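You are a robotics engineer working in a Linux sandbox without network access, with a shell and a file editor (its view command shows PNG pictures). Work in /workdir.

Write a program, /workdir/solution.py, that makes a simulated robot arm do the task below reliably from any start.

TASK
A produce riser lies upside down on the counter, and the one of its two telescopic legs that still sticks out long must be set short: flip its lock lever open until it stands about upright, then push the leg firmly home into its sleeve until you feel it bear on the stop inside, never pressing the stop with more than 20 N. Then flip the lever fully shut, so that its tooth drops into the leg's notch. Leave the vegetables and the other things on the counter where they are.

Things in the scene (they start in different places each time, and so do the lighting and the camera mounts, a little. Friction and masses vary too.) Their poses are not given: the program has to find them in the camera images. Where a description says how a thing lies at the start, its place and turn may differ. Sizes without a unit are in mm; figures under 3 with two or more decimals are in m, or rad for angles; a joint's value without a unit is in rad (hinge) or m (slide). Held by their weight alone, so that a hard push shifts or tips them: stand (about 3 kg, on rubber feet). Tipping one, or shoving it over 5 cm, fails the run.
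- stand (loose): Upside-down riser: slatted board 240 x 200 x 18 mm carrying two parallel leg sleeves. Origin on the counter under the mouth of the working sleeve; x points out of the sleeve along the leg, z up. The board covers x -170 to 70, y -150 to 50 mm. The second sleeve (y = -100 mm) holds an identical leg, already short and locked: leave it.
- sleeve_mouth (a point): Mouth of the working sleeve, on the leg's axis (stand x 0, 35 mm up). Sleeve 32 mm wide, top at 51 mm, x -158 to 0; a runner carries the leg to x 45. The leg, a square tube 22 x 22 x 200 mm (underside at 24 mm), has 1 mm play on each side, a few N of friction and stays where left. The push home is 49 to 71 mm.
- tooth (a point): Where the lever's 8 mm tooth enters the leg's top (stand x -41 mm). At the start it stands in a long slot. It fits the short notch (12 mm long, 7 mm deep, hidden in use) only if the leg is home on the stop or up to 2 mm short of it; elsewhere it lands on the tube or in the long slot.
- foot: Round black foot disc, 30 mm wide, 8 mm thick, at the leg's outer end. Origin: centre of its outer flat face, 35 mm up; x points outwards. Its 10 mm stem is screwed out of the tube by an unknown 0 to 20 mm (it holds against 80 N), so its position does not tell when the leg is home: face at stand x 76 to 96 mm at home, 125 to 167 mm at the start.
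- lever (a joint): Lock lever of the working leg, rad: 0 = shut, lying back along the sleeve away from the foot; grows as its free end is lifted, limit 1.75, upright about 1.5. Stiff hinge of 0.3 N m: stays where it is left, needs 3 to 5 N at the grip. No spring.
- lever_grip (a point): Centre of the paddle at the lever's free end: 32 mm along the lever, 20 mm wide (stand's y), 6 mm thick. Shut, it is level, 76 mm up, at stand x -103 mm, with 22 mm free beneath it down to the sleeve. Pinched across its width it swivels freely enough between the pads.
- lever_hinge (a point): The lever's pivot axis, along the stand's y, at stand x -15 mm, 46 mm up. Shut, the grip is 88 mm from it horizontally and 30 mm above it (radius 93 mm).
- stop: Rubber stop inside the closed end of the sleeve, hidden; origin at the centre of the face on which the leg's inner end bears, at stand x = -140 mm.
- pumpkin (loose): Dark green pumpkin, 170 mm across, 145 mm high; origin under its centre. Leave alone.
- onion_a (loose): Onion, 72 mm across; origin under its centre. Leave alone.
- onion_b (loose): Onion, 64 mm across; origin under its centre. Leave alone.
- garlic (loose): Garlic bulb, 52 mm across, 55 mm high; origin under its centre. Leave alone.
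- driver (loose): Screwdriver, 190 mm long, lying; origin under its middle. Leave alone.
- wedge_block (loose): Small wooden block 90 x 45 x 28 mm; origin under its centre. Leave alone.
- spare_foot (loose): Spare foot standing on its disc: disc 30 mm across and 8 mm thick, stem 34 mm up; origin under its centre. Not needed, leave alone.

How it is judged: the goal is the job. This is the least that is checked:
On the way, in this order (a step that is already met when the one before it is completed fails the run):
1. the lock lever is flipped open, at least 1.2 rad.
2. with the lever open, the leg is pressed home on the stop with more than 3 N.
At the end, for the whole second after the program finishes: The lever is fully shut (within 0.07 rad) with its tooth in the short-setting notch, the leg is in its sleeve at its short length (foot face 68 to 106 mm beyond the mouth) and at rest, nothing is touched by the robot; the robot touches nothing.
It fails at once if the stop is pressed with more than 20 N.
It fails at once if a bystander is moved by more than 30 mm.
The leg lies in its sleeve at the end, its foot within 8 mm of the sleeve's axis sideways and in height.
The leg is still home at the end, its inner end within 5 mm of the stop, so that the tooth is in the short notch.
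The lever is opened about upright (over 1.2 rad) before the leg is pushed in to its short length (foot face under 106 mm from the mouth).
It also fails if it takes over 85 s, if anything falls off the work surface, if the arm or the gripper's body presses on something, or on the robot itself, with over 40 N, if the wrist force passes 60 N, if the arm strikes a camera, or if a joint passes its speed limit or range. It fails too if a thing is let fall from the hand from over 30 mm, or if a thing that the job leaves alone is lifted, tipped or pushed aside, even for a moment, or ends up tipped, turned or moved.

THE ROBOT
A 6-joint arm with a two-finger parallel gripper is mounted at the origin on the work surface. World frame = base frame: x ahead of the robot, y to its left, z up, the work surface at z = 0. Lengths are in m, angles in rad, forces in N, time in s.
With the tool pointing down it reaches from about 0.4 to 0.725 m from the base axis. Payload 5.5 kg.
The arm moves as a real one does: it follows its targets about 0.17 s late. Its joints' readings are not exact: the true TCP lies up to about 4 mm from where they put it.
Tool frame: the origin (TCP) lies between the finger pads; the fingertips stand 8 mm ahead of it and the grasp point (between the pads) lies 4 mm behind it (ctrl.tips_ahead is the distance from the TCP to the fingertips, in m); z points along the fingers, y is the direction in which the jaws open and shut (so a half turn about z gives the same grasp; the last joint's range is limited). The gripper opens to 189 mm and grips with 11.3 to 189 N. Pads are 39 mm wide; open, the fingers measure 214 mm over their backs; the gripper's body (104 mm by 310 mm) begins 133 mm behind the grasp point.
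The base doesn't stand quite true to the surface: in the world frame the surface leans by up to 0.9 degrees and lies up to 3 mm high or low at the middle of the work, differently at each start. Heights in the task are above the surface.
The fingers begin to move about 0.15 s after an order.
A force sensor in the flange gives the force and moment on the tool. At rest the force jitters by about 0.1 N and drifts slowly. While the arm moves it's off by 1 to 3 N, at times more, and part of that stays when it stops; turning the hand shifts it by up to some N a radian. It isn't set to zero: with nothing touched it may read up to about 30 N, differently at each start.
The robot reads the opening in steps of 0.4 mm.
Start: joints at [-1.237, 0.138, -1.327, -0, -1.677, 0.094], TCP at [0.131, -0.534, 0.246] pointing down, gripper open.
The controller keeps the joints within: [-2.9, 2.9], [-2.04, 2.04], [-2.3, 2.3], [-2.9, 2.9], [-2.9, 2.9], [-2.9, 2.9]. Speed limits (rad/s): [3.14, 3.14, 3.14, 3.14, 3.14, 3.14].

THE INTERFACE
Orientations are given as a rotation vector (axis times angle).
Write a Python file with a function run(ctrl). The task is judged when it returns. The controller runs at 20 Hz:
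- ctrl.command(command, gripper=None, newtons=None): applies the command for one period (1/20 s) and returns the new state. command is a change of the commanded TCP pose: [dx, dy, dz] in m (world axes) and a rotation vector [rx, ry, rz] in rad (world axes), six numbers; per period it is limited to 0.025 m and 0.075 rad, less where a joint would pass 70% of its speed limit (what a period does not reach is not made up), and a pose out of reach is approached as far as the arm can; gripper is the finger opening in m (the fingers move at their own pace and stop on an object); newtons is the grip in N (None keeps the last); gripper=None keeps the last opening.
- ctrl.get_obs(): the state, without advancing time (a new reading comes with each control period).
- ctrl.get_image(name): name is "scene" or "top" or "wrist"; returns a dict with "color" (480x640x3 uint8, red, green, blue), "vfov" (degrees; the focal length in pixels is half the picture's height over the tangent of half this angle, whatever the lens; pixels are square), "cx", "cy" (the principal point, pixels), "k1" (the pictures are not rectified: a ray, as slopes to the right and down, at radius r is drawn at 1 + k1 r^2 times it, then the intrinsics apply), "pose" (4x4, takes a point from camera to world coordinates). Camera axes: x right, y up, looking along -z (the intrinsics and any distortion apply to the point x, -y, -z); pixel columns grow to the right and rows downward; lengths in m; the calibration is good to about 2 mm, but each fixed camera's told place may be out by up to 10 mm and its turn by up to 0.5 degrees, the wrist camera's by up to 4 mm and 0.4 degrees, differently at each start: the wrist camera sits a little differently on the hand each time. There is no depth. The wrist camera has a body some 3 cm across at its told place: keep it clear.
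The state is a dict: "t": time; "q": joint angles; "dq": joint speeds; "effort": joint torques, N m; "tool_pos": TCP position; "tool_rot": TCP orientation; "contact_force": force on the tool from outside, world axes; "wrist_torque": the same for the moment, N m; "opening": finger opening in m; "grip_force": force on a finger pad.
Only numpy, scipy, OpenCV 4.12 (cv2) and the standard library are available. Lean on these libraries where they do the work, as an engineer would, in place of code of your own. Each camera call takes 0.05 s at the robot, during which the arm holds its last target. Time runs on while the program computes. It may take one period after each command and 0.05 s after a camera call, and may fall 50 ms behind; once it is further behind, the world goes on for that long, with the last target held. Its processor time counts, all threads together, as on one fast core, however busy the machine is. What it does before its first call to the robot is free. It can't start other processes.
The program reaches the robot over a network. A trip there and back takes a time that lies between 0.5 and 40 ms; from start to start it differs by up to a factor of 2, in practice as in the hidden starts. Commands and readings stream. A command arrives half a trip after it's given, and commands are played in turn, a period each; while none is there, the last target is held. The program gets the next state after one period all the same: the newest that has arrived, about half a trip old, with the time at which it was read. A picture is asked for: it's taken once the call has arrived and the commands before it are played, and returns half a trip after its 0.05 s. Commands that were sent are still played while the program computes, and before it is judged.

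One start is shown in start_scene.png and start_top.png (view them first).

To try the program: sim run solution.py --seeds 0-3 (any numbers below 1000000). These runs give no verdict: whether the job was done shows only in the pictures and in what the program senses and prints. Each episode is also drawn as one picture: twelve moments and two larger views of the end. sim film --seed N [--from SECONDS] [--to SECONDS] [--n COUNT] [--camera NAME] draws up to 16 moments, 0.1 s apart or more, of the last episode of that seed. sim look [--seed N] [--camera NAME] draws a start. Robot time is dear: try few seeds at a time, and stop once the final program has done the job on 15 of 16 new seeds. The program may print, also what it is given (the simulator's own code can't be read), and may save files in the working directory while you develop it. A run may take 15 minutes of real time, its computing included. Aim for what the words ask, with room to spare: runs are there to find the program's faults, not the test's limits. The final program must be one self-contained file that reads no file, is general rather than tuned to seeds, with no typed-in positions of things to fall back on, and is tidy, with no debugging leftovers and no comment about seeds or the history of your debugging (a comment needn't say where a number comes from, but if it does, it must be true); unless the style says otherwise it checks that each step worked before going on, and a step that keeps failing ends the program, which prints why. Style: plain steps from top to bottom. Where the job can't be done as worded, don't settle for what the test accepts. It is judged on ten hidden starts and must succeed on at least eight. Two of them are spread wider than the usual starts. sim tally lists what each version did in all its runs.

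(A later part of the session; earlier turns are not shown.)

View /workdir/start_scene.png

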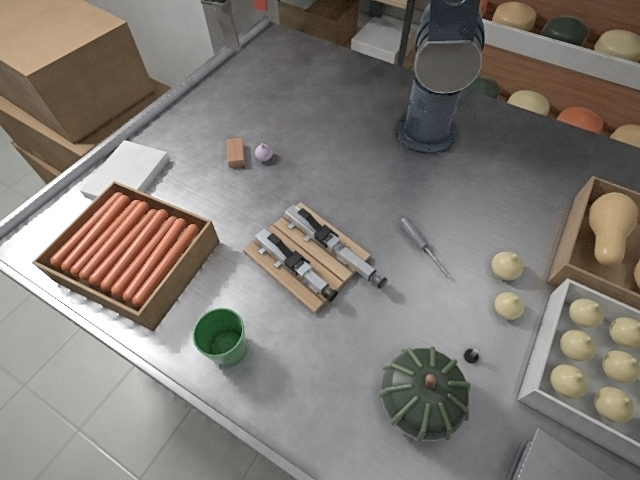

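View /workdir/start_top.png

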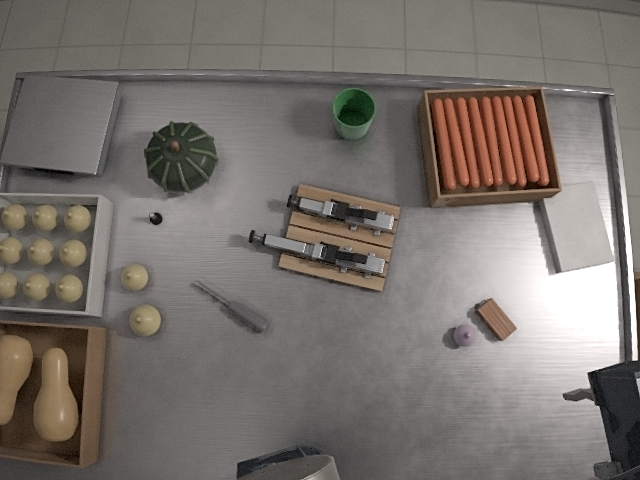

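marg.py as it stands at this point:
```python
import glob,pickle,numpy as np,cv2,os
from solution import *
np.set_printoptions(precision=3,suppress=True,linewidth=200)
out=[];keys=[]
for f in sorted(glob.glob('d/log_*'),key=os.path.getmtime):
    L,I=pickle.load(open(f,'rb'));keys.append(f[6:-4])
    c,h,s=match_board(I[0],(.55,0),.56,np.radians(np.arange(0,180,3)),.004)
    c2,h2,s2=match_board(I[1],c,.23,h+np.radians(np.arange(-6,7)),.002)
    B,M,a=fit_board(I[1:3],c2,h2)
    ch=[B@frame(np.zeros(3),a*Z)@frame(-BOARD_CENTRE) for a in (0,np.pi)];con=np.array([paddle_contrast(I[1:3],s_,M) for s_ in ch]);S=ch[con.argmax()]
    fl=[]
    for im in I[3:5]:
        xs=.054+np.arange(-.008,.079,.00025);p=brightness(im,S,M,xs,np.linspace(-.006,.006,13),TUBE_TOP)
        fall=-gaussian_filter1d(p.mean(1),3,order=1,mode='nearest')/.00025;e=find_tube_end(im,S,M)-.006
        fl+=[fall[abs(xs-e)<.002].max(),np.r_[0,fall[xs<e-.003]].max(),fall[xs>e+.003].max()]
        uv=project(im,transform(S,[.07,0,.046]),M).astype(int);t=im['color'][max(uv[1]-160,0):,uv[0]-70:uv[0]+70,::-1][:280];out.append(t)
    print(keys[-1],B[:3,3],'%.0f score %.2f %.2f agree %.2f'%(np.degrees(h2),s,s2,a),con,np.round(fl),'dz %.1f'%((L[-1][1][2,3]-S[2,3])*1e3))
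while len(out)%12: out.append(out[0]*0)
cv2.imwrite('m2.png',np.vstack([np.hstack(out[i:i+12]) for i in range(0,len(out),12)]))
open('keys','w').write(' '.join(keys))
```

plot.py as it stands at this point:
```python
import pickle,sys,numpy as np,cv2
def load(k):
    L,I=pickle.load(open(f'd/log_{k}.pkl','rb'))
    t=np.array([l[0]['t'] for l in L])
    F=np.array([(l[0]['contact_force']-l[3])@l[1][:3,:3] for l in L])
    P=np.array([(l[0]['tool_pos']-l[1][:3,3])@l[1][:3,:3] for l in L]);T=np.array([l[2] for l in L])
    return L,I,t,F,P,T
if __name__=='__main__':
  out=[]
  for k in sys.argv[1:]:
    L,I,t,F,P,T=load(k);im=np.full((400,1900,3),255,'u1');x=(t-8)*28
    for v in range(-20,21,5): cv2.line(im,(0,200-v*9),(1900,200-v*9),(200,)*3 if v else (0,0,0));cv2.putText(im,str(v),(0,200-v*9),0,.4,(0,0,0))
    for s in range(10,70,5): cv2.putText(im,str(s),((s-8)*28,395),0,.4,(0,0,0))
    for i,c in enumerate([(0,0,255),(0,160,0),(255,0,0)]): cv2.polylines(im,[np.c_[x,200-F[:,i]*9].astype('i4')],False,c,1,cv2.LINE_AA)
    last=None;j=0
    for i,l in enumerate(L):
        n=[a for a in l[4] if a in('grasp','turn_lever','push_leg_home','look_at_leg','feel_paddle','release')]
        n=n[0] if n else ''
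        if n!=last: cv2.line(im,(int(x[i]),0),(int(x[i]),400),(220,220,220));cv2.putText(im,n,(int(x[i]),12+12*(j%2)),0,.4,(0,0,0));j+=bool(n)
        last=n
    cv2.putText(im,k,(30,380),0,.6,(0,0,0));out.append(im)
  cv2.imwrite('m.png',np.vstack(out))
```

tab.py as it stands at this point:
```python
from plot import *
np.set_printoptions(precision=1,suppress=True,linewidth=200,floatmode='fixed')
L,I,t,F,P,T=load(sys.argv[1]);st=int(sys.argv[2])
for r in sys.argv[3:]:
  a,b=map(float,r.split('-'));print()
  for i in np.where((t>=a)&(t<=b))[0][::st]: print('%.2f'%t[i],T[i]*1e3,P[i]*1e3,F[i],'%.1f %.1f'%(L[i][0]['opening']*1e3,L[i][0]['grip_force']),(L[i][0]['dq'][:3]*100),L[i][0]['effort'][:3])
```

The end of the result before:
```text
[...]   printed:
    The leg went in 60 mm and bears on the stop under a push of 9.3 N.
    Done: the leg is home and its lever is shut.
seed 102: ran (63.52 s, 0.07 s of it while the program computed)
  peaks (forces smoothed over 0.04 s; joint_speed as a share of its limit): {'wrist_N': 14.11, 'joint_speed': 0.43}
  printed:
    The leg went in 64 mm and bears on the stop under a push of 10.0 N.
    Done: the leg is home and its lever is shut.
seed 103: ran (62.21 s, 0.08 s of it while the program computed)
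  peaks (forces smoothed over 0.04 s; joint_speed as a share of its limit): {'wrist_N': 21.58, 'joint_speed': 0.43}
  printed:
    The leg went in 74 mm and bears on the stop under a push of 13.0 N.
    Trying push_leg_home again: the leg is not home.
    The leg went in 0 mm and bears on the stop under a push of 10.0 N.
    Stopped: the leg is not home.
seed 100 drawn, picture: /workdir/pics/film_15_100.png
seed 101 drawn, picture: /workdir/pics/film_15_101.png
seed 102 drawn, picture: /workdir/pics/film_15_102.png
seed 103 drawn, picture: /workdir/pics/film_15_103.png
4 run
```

```bash
cd /workdir; cat solution.py wrap.txt > dev.py; rm d/log_*; sim run dev.py --seeds 103;sim run dev.py --seeds 101; python3 marg.py; python3 plot.py $(cat keys)
```

View /workdir/m.png

View /workdir/pics/film_15_103.png

```text
seed 103: ran (62.21 s, 0.08 s of it while the program computed)
  peaks (forces smoothed over 0.04 s; joint_speed as a share of its limit): {'wrist_N': 21.58, 'joint_speed': 0.43}
  printed:
    The leg went in 74 mm and bears on the stop under a push of 13.0 N.
    Trying push_leg_home again: the leg is not home.
    The leg went in 0 mm and bears on the stop under a push of 10.0 N.
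    Stopped: the leg is not home.
    log 277910
seed 103 drawn, picture: /workdir/pics/film_16_103.png
1 run
seed 101: ran (66.22 s, 0.07 s of it while the program computed)
  peaks (forces smoothed over 0.04 s; joint_speed as a share of its limit): {'wrist_N': 22.47, 'joint_speed': 0.43}
  printed:
    The leg went in 60 mm and bears on the stop under a push of 9.3 N.
    Done: the leg is home and its lever is shut.
    log 262591
seed 101 drawn, picture: /workdir/pics/film_17_101.png
1 run
277910 [0.593 0.012 0.015] 106 score 0.68 0.80 agree 1.00 [0.792 0.016] [333.   5.  12. 357.   0. 144.] dz 2.8
262591 [ 0.608 -0.11   0.017] 94 score 0.75 0.83 agree 1.00 [0.929 0.09 ] [444.  10.   8. 440.   0. 235.] dz 2.2
```

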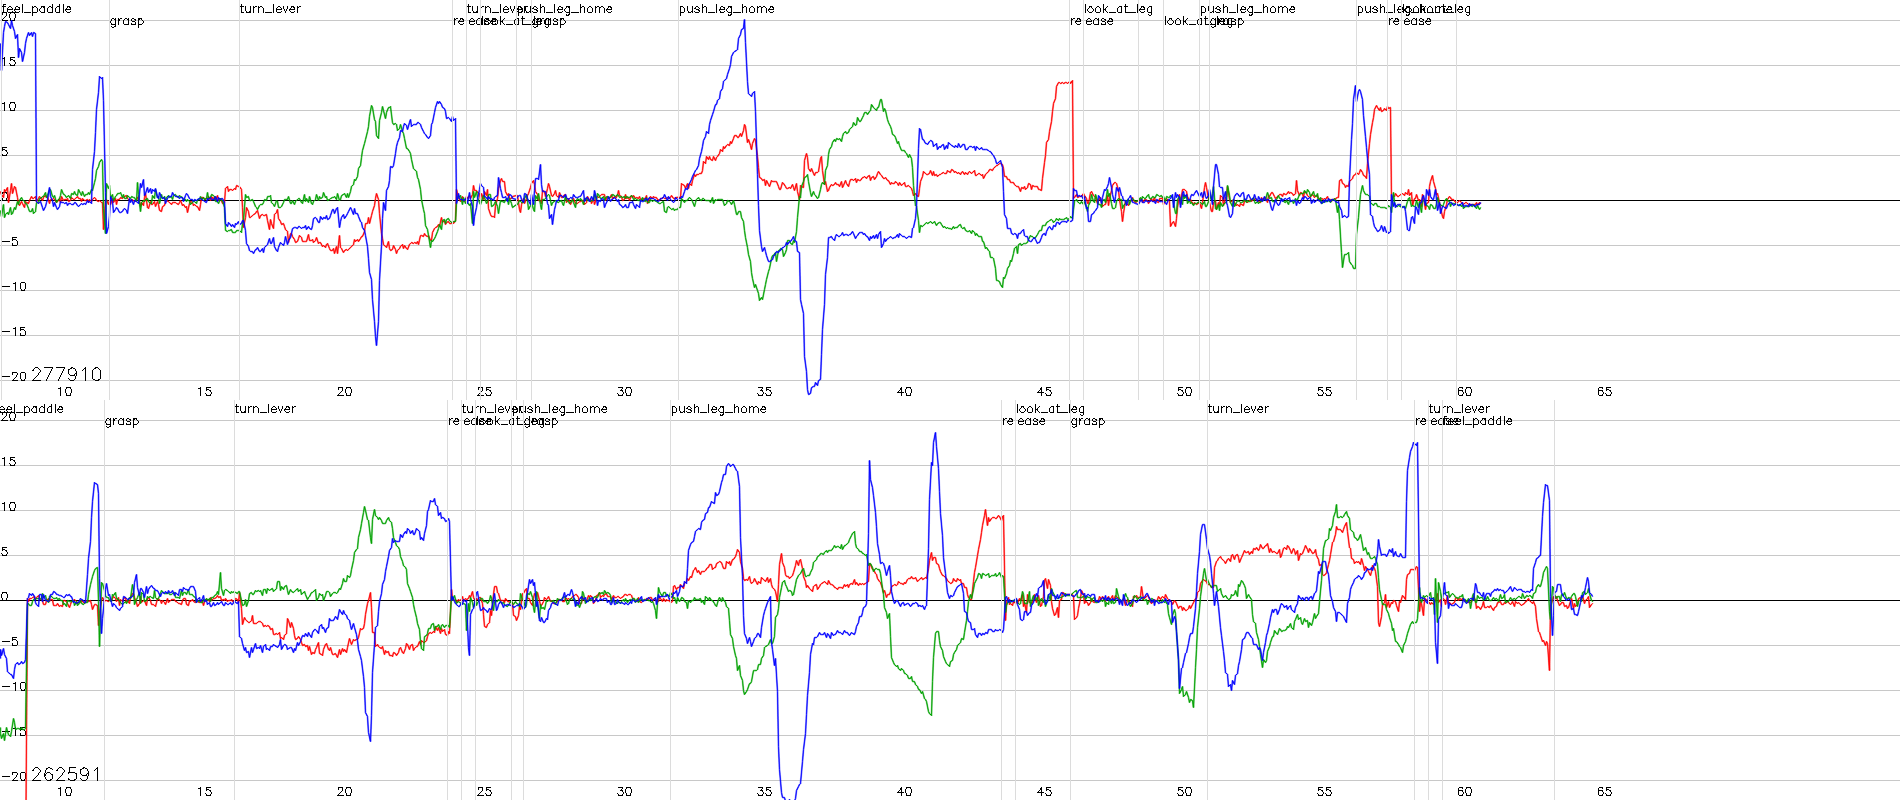

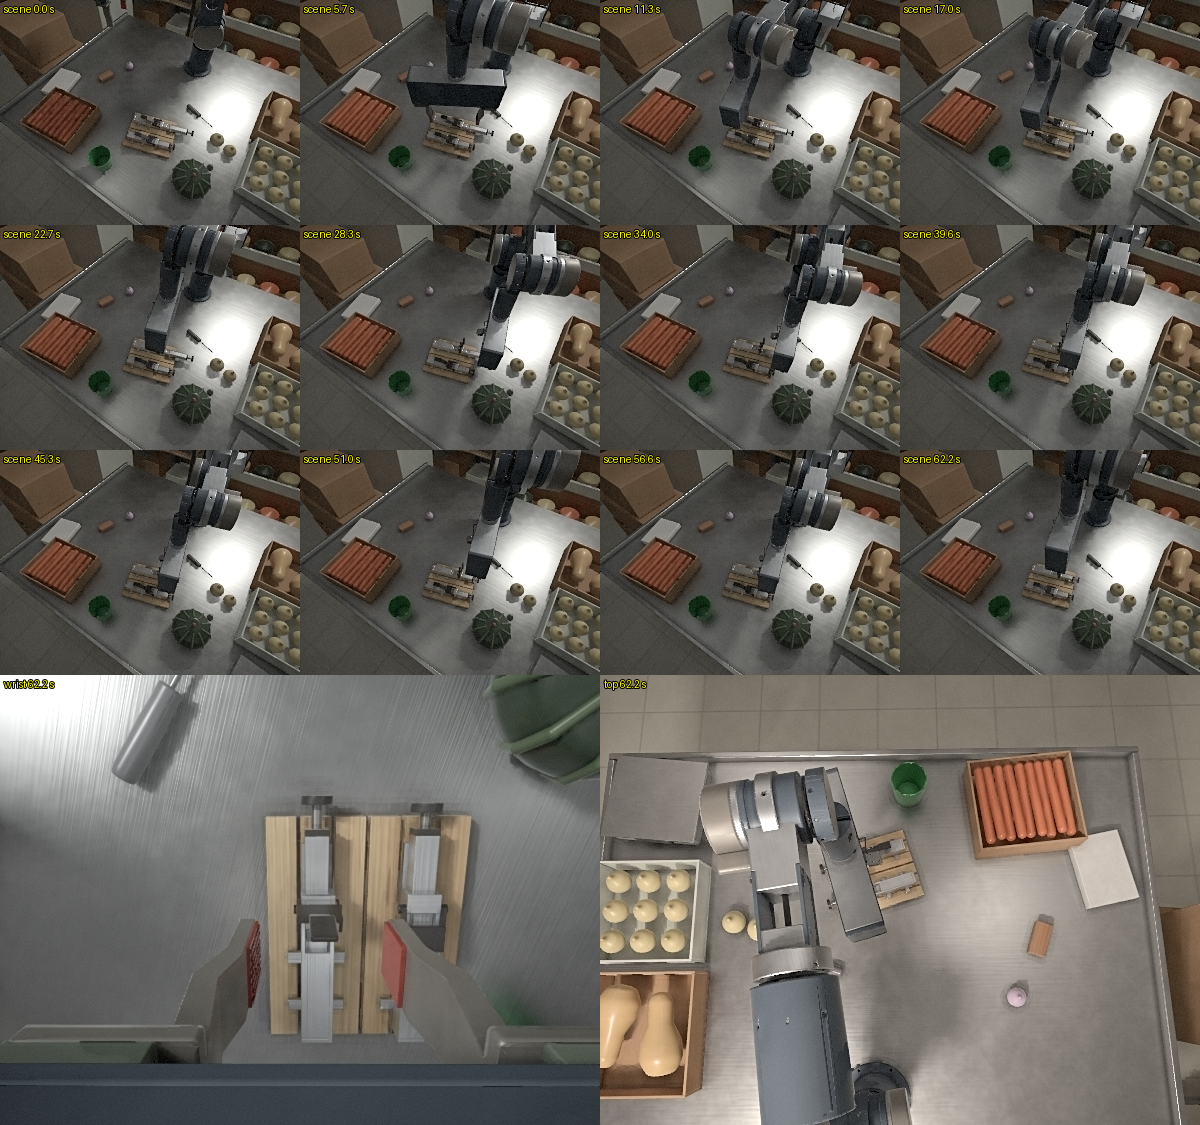

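```bash
cd /workdir; python3 tab.py 277910 3 30-41.5;python3 tab.py 262591 3 31.5-37.5
```

```text

30.04 [113.2   0.0  39.0] [115.1   0.0  39.4] [ 0.5  0.6 -0.2] 31.0 0.0 [ 0.1 -0.1  0.0] [-11.7 -27.4  19.5]
30.19 [112.3   0.0  39.0] [114.1   0.1  39.4] [ 0.4  0.4 -0.6] 31.0 0.0 [-1.9  0.0 -0.2] [-10.9 -28.0  19.6]
30.34 [112.3   0.0  39.0] [112.8   0.1  39.4] [ 0.6  0.2 -0.5] 31.0 0.0 [-1.1  0.1  0.0] [-10.6 -28.5  19.6]
30.49 [112.3   0.0  39.0] [112.3   0.0  39.4] [-0.1  0.3 -0.3] 31.0 0.0 [-0.4  0.2  0.2] [-10.7 -29.0  19.6]
30.64 [112.3   0.0  39.0] [112.1   0.0  39.4] [ 0.5  0.1 -0.5] 31.0 0.0 [-0.2  0.0  0.0] [-10.8 -29.5  19.6]
30.79 [112.3   0.0  39.0] [112.0   0.1  39.4] [ 0.2 -0.0 -0.7] 31.0 0.0 [-0.0  0.0  0.0] [-10.8 -30.0  19.5]
30.94 [112.3   0.0  39.0] [112.0   0.0  39.4] [ 0.0  0.2 -0.2] 31.0 0.0 [-0.1 -0.1  0.1] [-10.8 -30.5  19.5]
31.09 [112.3   0.0  39.0] [112.0   0.0  39.4] [0.5 0.2 0.2] 30.6 0.0 [-0.0  0.1 -0.0] [-10.8 -31.0  19.6]
31.24 [112.3   0.0  39.0] [112.0   0.0  39.4] [0.4 0.0 0.2] 28.9 0.0 [-0.1  0.1 -0.1] [-10.8 -31.5  19.5]
31.39 [112.3   0.0  39.0] [112.0   0.1  39.4] [ 0.3 -0.1  0.0] 26.8 0.0 [ 0.0  0.2 -0.1] [-10.8 -32.0  19.5]
31.54 [112.3   0.0  39.0] [112.0   0.0  39.4] [-0.1 -0.4 -0.1] 24.6 0.0 [-0.0  0.1 -0.0] [-10.8 -32.5  19.5]
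31.69 [112.3   0.0  39.0] [112.0   0.1  39.4] [ 0.3 -0.1  0.2] 22.5 0.0 [-0.1  0.1  0.0] [-10.8 -33.0  19.5]
31.84 [112.3   0.0  39.0] [112.0   0.0  39.4] [ 0.2 -0.8 -0.0] 21.8 40.0 [ 0.1 -0.0 -0.1] [-10.8 -33.5  19.5]
31.99 [112.3   0.0  39.0] [112.0   0.0  39.4] [ 0.5 -1.1 -0.0] 21.8 40.0 [ 0.1  0.1 -0.1] [-10.8 -33.9  19.5]
32.14 [112.3   0.0  39.0] [112.0   0.0  39.4] [ 0.3 -1.0  0.2] 21.8 40.0 [-0.0 -0.0 -0.0] [-10.8 -33.9  19.5]
32.29 [111.7   0.0  39.0] [112.0   0.0  39.4] [ 0.2 -0.8  0.1] 21.8 40.0 [ 0.0 -0.2 -0.1] [-12.1 -34.0  19.5]
32.44 [109.9   0.0  39.0] [111.1   0.0  39.4] [ 1.6 -0.3  1.0] 21.8 40.0 [-1.8  0.3 -0.1] [-11.9 -35.0  19.2]
32.59 [108.1   0.0  39.0] [109.4   0.0  39.4] [1.3 0.2 1.7] 21.8 40.0 [-2.3 -0.1 -0.0] [-11.8 -36.3  18.8]
32.74 [106.3   0.0  39.0] [107.6  -0.0  39.4] [ 2.2 -0.2  2.7] 21.8 40.0 [-2.4  0.2 -0.0] [-12.1 -37.7  18.3]
32.89 [104.5   0.0  39.1] [105.8  -0.0  39.4] [2.8 0.0 3.4] 21.8 40.0 [-2.5 -0.1 -0.1] [-12.3 -39.5  17.9]
33.04 [102.7   0.0  39.1] [104.0  -0.1  39.4] [ 2.9 -0.0  5.3] 21.8 40.0 [-2.2 -0.1 -0.0] [-12.6 -41.6  17.8]
33.19 [100.8   0.0  39.3] [102.2  -0.1  39.4] [ 4.1 -0.0  7.0] 21.8 40.0 [-2.3 -0.0 -0.0] [-12.8 -42.8  18.5]
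33.34 [99.0  0.0 39.5] [100.4  -0.1  39.4] [ 4.8 -0.1  8.3] 21.8 40.0 [-2.4  0.1  0.0] [-13.1 -44.1  19.6]
33.49 [97.2  0.0 39.8] [98.6 -0.0 39.4] [ 4.9 -0.4  9.8] 21.8 40.0 [-2.4 -0.0 -0.1] [-13.4 -45.8  21.1]
33.64 [95.4  0.0 40.2] [96.8 -0.0 39.4] [ 4.8  0.0 11.0] 21.8 40.0 [-2.4 -0.1  0.1] [-13.6 -47.8  23.0]
33.79 [93.6  0.0 40.6] [95.0 -0.0 39.4] [ 5.4  0.1 12.4] 21.8 40.0 [-2.4 -0.1  0.3] [-13.8 -50.1  25.3]
33.94 [91.8  0.0 41.0] [93.2  0.0 39.4] [ 6.0 -0.4 13.5] 21.8 40.0 [-2.0  0.1 -0.3] [-14.1 -52.7  27.9]
34.09 [90.0  0.0 41.5] [91.4  0.0 39.4] [ 6.5 -0.3 15.1] 21.8 40.0 [-2.4  0.1  0.0] [-14.3 -55.6  31.0]
34.24 [88.2  0.0 42.1] [89.6  0.1 39.5] [ 7.2 -0.5 16.5] 21.8 40.0 [-2.2 -0.1 -0.0] [-14.6 -58.7  34.3]
34.39 [86.4 -0.0 42.7] [87.8  0.4 39.5] [ 7.0 -1.3 18.0] 21.8 40.0 [-2.5 -0.1  0.1] [-14.8 -62.0  38.0]
34.54 [84.6 -0.0 43.3] [86.0  1.0 39.5] [ 7.7 -2.4 19.1] 21.8 40.0 [-2.3 -0.0  0.1] [-15.4 -65.2  41.9]
34.69 [82.8 -0.0 43.9] [84.1  1.1 39.6] [ 6.4 -5.3 13.2] 21.8 40.0 [-2.6 -0.3 -0.1] [-14.9 -65.3  46.1]
34.84 [81.0 -0.2 44.4] [82.3  1.3 39.6] [ 5.6 -8.1 11.5] 21.8 40.0 [-2.3 -0.1 -0.2] [-15.1 -65.7  51.2]
34.99 [79.2 -0.5 44.8] [80.5  1.4 39.6] [ 6.6 -9.4  9.9] 21.8 40.0 [-2.2  0.3  0.8] [-15.7 -62.3  55.0]
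35.14 [77.4 -0.8 45.1] [78.5  1.4 39.9] [  2.5 -11.2  -3.3] 21.8 40.1 [-2.4  0.2  0.2] [-13.6 -56.2  59.9]
35.29 [75.6 -1.2 45.1] [76.6  1.3 40.3] [  2.3 -10.0  -5.3] 21.8 40.0 [-2.6  0.0  0.7] [-13.2 -46.0  61.8]
35.44 [73.8 -1.6 44.9] [74.7  1.1 40.7] [ 1.8 -8.0 -6.8] 21.8 40.0 [-2.5 -0.2  0.4] [-13.0 -34.0  63.6]
35.59 [72.0 -1.8 44.7] [72.9  1.0 41.0] [ 2.1 -6.1 -6.6] 21.8 40.0 [-2.2  0.8  0.5] [-12.7 -26.7  64.4]
35.74 [70.2 -2.0 44.5] [71.0  1.0 40.8] [ 2.0 -6.8 -5.7] 21.8 40.0 [-2.4  0.8  0.4] [-12.5 -28.4  64.9]
35.89 [68.4 -2.2 44.3] [69.2  0.9 40.6] [ 1.2 -5.3 -5.6] 21.8 40.0 [-2.4  0.4  0.4] [-12.3 -28.3  64.8]
36.04 [66.6 -2.4 44.1] [67.3  0.9 40.4] [ 1.5 -5.8 -5.1] 21.8 40.0 [-2.4  0.7  0.5] [-12.2 -28.2  64.9]
36.19 [64.8 -2.6 44.0] [65.5  0.8 40.3] [ 1.4 -4.4 -4.6] 21.8 40.0 [-2.2  0.6  0.4] [-12.0 -28.2  65.0]
36.34 [63.0 -2.7 43.8] [63.7  0.8 40.1] [ 1.4 -4.5 -4.0] 21.8 40.0 [-2.3  0.7  0.4] [-12.0 -28.4  65.1]
36.49 [61.2 -2.9 43.7] [61.8  0.6 40.2] [ 0.9 -2.0 -5.7] 21.8 40.0 [-2.6  1.1  2.8] [-11.4 -29.7  68.4]
36.64 [59.4 -2.9 43.5] [60.1  0.1 41.5] [  1.4   1.5 -11.6] 21.8 40.0 [-2.3  1.1  2.4] [-10.9 -33.3  72.6]
36.79 [57.6 -2.9 43.1] [59.4 -0.6 41.9] [  5.2   2.6 -19.0] 21.8 40.0 [-2.1  0.5  1.4] [-13.2 -37.1  77.2]
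36.94 [56.0 -2.8 42.5] [57.7 -1.2 42.2] [  3.2   0.8 -21.5] 21.8 40.0 [-2.2  0.4  0.8] [-12.2 -38.0  77.8]
37.09 [54.7 -2.8 41.9] [56.0 -1.5 42.3] [  2.7   0.6 -20.7] 21.8 40.0 [-1.8  0.3  0.3] [-12.4 -37.9  77.3]
37.24 [53.6 -2.8 41.3] [54.7 -1.4 42.1] [  3.1   0.3 -20.1] 21.8 40.0 [-1.8  0.6  0.1] [-12.7 -37.6  76.8]
37.39 [52.7 -2.8 40.7] [53.6 -2.0 41.8] [  3.3   1.9 -14.4] 21.8 40.0 [-1.4  0.2 -0.0] [-12.1 -35.3  75.0]
37.54 [52.0 -2.8 40.2] [52.6 -2.6 41.6] [ 0.9  3.8 -6.3] 21.8 40.0 [-1.1  0.3 -0.0] [-10.9 -31.6  71.9]
37.69 [51.4 -2.7 40.0] [51.8 -2.7 41.3] [ 1.7  6.0 -4.1] 21.8 40.0 [-0.8  0.2  0.1] [-10.8 -31.8  68.9]
37.84 [50.9 -2.5 39.9] [51.2 -2.7 41.3] [ 1.9  6.5 -4.0] 21.8 40.0 [-0.8  0.1  0.0] [-10.8 -32.4  66.9]
37.99 [50.5 -2.3 39.8] [50.7 -2.7 41.3] [ 1.5  6.8 -4.1] 21.8 40.0 [-0.6  0.1  0.2] [-10.8 -35.1  64.4]
38.14 [50.0 -2.1 39.7] [50.3 -2.7 41.3] [ 1.6  7.4 -4.0] 21.8 40.0 [-0.8  0.1  0.1] [-10.8 -38.2  61.6]
38.29 [49.7 -1.8 39.6] [49.9 -2.7 41.2] [ 1.5  7.5 -4.0] 21.8 40.0 [-0.7  0.0 -0.0] [-10.8 -41.7  58.7]
38.44 [49.3 -1.6 39.5] [49.5 -2.8 41.3] [ 2.3  8.2 -3.5] 21.8 40.0 [-0.3 -0.2  0.1] [-10.8 -45.7  55.6]
38.59 [48.9 -1.3 39.4] [49.1 -2.8 41.2] [ 2.0  8.4 -4.1] 21.8 40.0 [-0.4  0.2  0.2] [-10.8 -50.2  52.2]
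38.74 [48.6 -1.0 39.3] [48.7 -2.8 41.2] [ 2.2  8.8 -3.6] 21.8 40.0 [-0.5  0.1 -0.1] [-10.8 -55.1  48.5]
38.89 [48.3 -0.7 39.2] [48.4 -2.8 41.2] [ 2.6  9.7 -3.7] 21.8 40.0 [-0.4  0.2 -0.0] [-10.8 -60.5  44.5]
39.04 [48.0 -0.4 39.1] [48.1 -2.8 41.2] [ 2.8  9.8 -4.5] 21.8 40.0 [-0.5 -0.1  0.0] [-10.7 -66.5  40.3]
39.19 [47.7 -0.0 39.0] [47.8 -2.8 41.2] [ 2.6 10.2 -3.9] 21.8 40.0 [-0.4 -0.3  0.0] [-10.8 -72.7  35.8]
39.34 [47.5  0.4 38.9] [47.5 -2.8 41.2] [ 2.9 10.3 -4.3] 21.8 40.0 [-0.5  0.1  0.1] [-10.8 -79.4  31.0]
39.49 [47.2  0.7 38.8] [47.2 -2.8 41.3] [ 2.8 11.2 -5.3] 21.8 40.0 [-0.2 -0.4  0.0] [-10.7 -83.0  26.3]
39.64 [47.0  1.1 38.6] [47.0 -2.8 41.3] [ 2.5  9.9 -4.6] 21.8 40.0 [-0.3 -0.7 -0.7] [-10.7 -80.7  27.2]
39.79 [46.8  1.5 38.5] [46.7 -2.8 41.3] [ 1.8  8.1 -4.1] 21.8 40.0 [-0.2 -0.6 -0.6] [-10.7 -80.3  26.5]
39.94 [46.5  1.7 38.4] [46.5 -2.8 41.3] [ 1.8  7.2 -4.2] 21.8 40.0 [-0.3 -0.2 -0.5] [-10.7 -79.9  25.9]
40.09 [46.3  2.0 38.3] [46.3 -2.7 41.2] [ 1.6  6.5 -4.2] 21.8 40.0 [-0.4 -0.3 -0.5] [-10.7 -79.6  25.4]
40.24 [46.1  2.2 38.2] [46.0 -2.7 41.2] [ 1.7  5.5 -4.0] 21.8 40.0 [-0.4 -0.2 -0.3] [-10.8 -79.2  25.0]
40.39 [45.9  2.3 38.1] [45.8 -2.7 41.2] [ 1.5  5.2 -4.3] 21.8 40.0 [-0.4 -0.1 -0.1] [-10.8 -78.9  24.6]
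40.54 [45.6  2.5 38.0] [45.6 -2.6 41.1] [ 1.3  4.6 -4.1] 21.8 40.0 [-0.3 -0.1 -0.2] [-10.8 -78.7  24.2]
40.69 [45.4  2.6 37.9] [45.4 -2.3 40.6] [ 0.7 -0.6 -2.0] 21.8 40.0 [-0.1 -1.8 -3.4] [-11.2 -76.3  20.0]
40.84 [45.2  2.6 37.8] [45.2 -0.8 40.1] [ 1.2 -3.6  8.0] 21.8 40.0 [-0.2 -1.4 -1.3] [-11.8 -69.0  14.9]
40.99 [45.0  2.6 38.1] [45.2 -0.6 40.1] [ 3.2 -2.8  6.7] 21.8 40.0 [-0.3 -0.1  0.1] [-12.8 -70.4  15.6]
41.14 [44.7  2.5 38.3] [45.0 -0.6 40.1] [ 2.9 -2.6  6.2] 21.8 40.0 [-0.3 -0.1  0.2] [-12.9 -70.6  17.7]
41.29 [44.5  2.5 38.5] [44.8 -0.6 40.1] [ 2.7 -2.6  6.5] 21.8 40.0 [-0.4  0.0  0.1] [-12.9 -70.6  19.6]
41.44 [44.3  2.4 38.7] [44.5 -0.6 40.1] [ 2.9 -2.8  6.3] 21.8 40.0 [-0.2 -0.1  0.3] [-12.9 -70.7  21.6]

31.50 [100.5   0.0  39.0] [100.2  -0.0  39.5] [-0.1  1.4  0.6] 21.8 40.0 [ 0.1  0.1 -0.0] [-10.4 -28.9  19.9]
31.65 [100.5  -0.0  39.0] [100.2  -0.0  39.4] [-0.1  0.4  0.4] 21.8 40.0 [ 0.0 -0.0  0.2] [-10.4 -28.6  19.9]
31.80 [100.5  -0.0  39.0] [100.2  -0.0  39.4] [0.0 0.4 0.6] 21.8 40.0 [-0.1 -0.0 -0.0] [-10.4 -28.3  19.9]
31.95 [100.5  -0.0  39.0] [100.2  -0.0  39.4] [-0.2  0.8  0.3] 21.8 40.0 [-0.0 -0.0  0.0] [-10.4 -28.3  19.9]
32.10 [98.7 -0.0 39.0] [99.9 -0.0 39.4] [1.6 0.3 0.8] 21.8 40.0 [-1.3 -0.1 -0.1] [-11.6 -28.1  20.1]
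32.25 [96.9 -0.0 39.0] [98.4 -0.0 39.4] [ 1.4 -0.1  1.0] 21.8 40.0 [-2.1  0.1  0.1] [-11.3 -27.5  20.5]
32.40 [95.1 -0.0 39.0] [96.5  0.0 39.4] [1.3 0.2 1.5] 21.8 40.0 [-2.4  0.0  0.0] [-11.2 -26.7  21.0]
32.55 [93.3 -0.0 39.0] [94.7  0.0 39.4] [ 2.3 -1.0  3.4] 21.8 40.0 [-2.2  0.4 -0.2] [-11.4 -28.7  21.9]
32.70 [91.5 -0.0 39.1] [92.9  0.1 39.3] [ 2.5 -0.1  6.4] 21.8 40.0 [-2.2 -0.1  0.3] [-11.8 -27.7  22.9]
32.85 [89.7 -0.0 39.3] [91.1  0.2 39.3] [3.6 0.1 7.6] 21.8 40.0 [-2.2  0.1 -0.0] [-11.9 -28.2  24.1]
33.00 [87.9 -0.0 39.6] [89.2  0.2 39.3] [2.8 0.2 7.9] 21.8 40.0 [-2.0  0.0  0.2] [-12.0 -29.1  25.9]
33.15 [86.1 -0.0 39.8] [87.4  0.3 39.3] [ 3.2 -0.5  9.0] 21.8 40.0 [-2.2  0.0 -0.1] [-12.1 -30.1  27.8]
33.30 [84.3 -0.0 40.2] [85.6  0.3 39.3] [ 3.6 -0.1 10.3] 21.8 40.0 [-2.3  0.1  0.0] [-12.2 -31.2  30.1]
33.45 [82.5 -0.0 40.5] [83.8  0.4 39.3] [ 3.3 -0.1 10.8] 21.8 40.0 [-2.2  0.1 -0.1] [-12.3 -32.6  32.6]
33.60 [80.7 -0.0 40.9] [81.9  0.4 39.3] [ 4.0 -0.7 11.6] 21.8 40.0 [-2.3  0.0 -0.2] [-12.4 -34.1  35.4]
33.75 [78.9 -0.0 41.3] [80.1  0.5 39.3] [ 4.2 -0.2 13.0] 21.8 40.0 [-2.4  0.0  0.1] [-12.5 -35.7  38.4]
33.90 [77.1 -0.0 41.8] [78.3  0.6 39.3] [ 3.5 -0.3 14.0] 21.8 40.0 [-2.4  0.1 -0.0] [-12.7 -37.5  41.7]
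34.05 [75.3 -0.0 42.3] [76.5  0.7 39.3] [ 4.3 -2.3 15.0] 21.8 40.0 [-2.1  0.1 -0.0] [-13.1 -39.5  45.4]
34.20 [73.5 -0.1 42.9] [74.7  0.9 39.3] [ 4.5 -5.2 15.1] 21.8 40.0 [-2.2 -0.2 -0.1] [-13.8 -41.5  49.5]
34.35 [71.7 -0.2 43.5] [73.0  1.0 39.3] [ 5.6 -7.8 14.3] 21.8 40.0 [-2.1 -0.2  0.1] [-14.4 -41.4  54.9]
34.50 [69.9 -0.4 44.0] [71.1  1.1 39.5] [ 3.5 -9.0  2.6] 21.8 40.0 [-2.4 -0.2  0.5] [-13.4 -38.7  58.1]
34.65 [68.1 -0.8 44.1] [69.2  1.0 39.8] [  2.3 -10.1  -4.3] 21.8 40.0 [-2.1 -0.1  0.6] [-12.9 -32.4  61.2]
34.80 [66.3 -1.1 44.0] [67.3  0.9 40.0] [ 2.0 -9.3 -4.6] 21.8 40.0 [-2.3  0.8  0.8] [-12.6 -31.1  62.1]
34.95 [64.5 -1.5 43.8] [65.4  0.9 39.9] [ 2.4 -7.8 -4.3] 21.8 40.0 [-2.0  0.7  0.8] [-12.4 -31.4  62.7]
35.10 [62.7 -1.7 43.7] [63.6  0.8 39.7] [ 2.0 -7.2 -3.7] 21.8 40.0 [-2.2  0.7  0.6] [-12.3 -31.5  63.1]
35.25 [60.9 -2.0 43.6] [61.7  0.7 39.6] [ 2.3 -6.1 -1.7] 21.8 40.0 [-2.2  0.6  0.6] [-12.2 -30.8  62.9]
35.40 [59.1 -2.2 43.6] [59.9  0.6 39.6] [ 2.5 -5.1 -0.3] 21.8 40.0 [-2.2  0.7  0.7] [-12.2 -30.3  62.7]
35.55 [57.3 -2.3 43.6] [58.0  0.6 39.6] [ 1.8 -4.8 -4.7] 21.8 40.0 [-2.3  0.9  1.5] [-11.8 -32.6  65.8]
35.70 [55.7 -2.4 43.5] [56.1  0.4 40.6] [ 1.0 -2.0 -6.5] 21.8 40.0 [-2.2  0.5  2.9] [-10.8 -34.2  67.9]
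35.85 [54.5 -2.5 43.2] [55.5  0.2 41.3] [  3.9   0.3 -18.9] 21.8 40.0 [-1.6  0.8  1.3] [-12.4 -40.9  75.5]
36.00 [53.4 -2.5 42.6] [54.6 -0.3 41.7] [  3.6   2.1 -21.9] 21.8 40.0 [-1.4  0.1  1.1] [-11.9 -42.8  78.2]
36.15 [52.6 -2.5 42.0] [53.4 -0.9 42.1] [  2.6   1.0 -22.7] 21.8 40.0 [-1.3  0.3  0.6] [-11.7 -42.9  78.2]
36.30 [51.9 -2.5 41.4] [52.5 -0.9 42.0] [  2.7   0.5 -22.4] 21.8 40.0 [-1.0  0.3  0.1] [-11.8 -42.8  77.8]
36.45 [51.3 -2.5 40.8] [51.9 -1.1 41.8] [  4.4   2.3 -21.1] 21.8 40.0 [-0.9  0.4 -0.0] [-12.5 -42.7  76.5]
36.60 [50.8 -2.4 40.2] [51.3 -1.9 41.4] [  4.5   3.0 -20.3] 21.8 40.0 [-0.6  0.4  0.0] [-12.2 -42.7  73.6]
36.75 [50.4 -2.4 39.6] [50.7 -2.8 41.2] [  2.1   2.6 -14.8] 21.8 40.0 [-0.8  0.3  0.1] [-10.9 -39.8  68.5]
36.90 [50.0 -2.3 39.1] [50.2 -3.4 41.1] [ 1.3  2.7 -8.0] 21.8 40.0 [-0.7  0.1  0.1] [-10.6 -36.7  61.4]
37.05 [49.6 -2.3 38.8] [49.7 -3.7 40.9] [ 1.5  4.1 -4.9] 21.8 40.0 [-0.6  0.4  0.2] [-10.0 -35.3  53.3]
37.20 [49.2 -2.1 38.7] [49.4 -3.8 40.7] [ 1.2  4.8 -4.1] 21.8 40.1 [-0.5  0.2  0.1] [-10.0 -35.3  44.7]
37.35 [48.9 -2.0 38.6] [49.0 -3.9 40.7] [ 1.8  5.1 -3.9] 21.8 40.1 [-0.5  0.1  0.0] [-10.0 -35.7  39.9]
37.50 [48.6 -1.9 38.5] [48.7 -3.9 40.7] [ 1.9  5.4 -4.2] 21.8 40.1 [-0.5  0.1  0.2] [-10.0 -37.5  38.0]
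```

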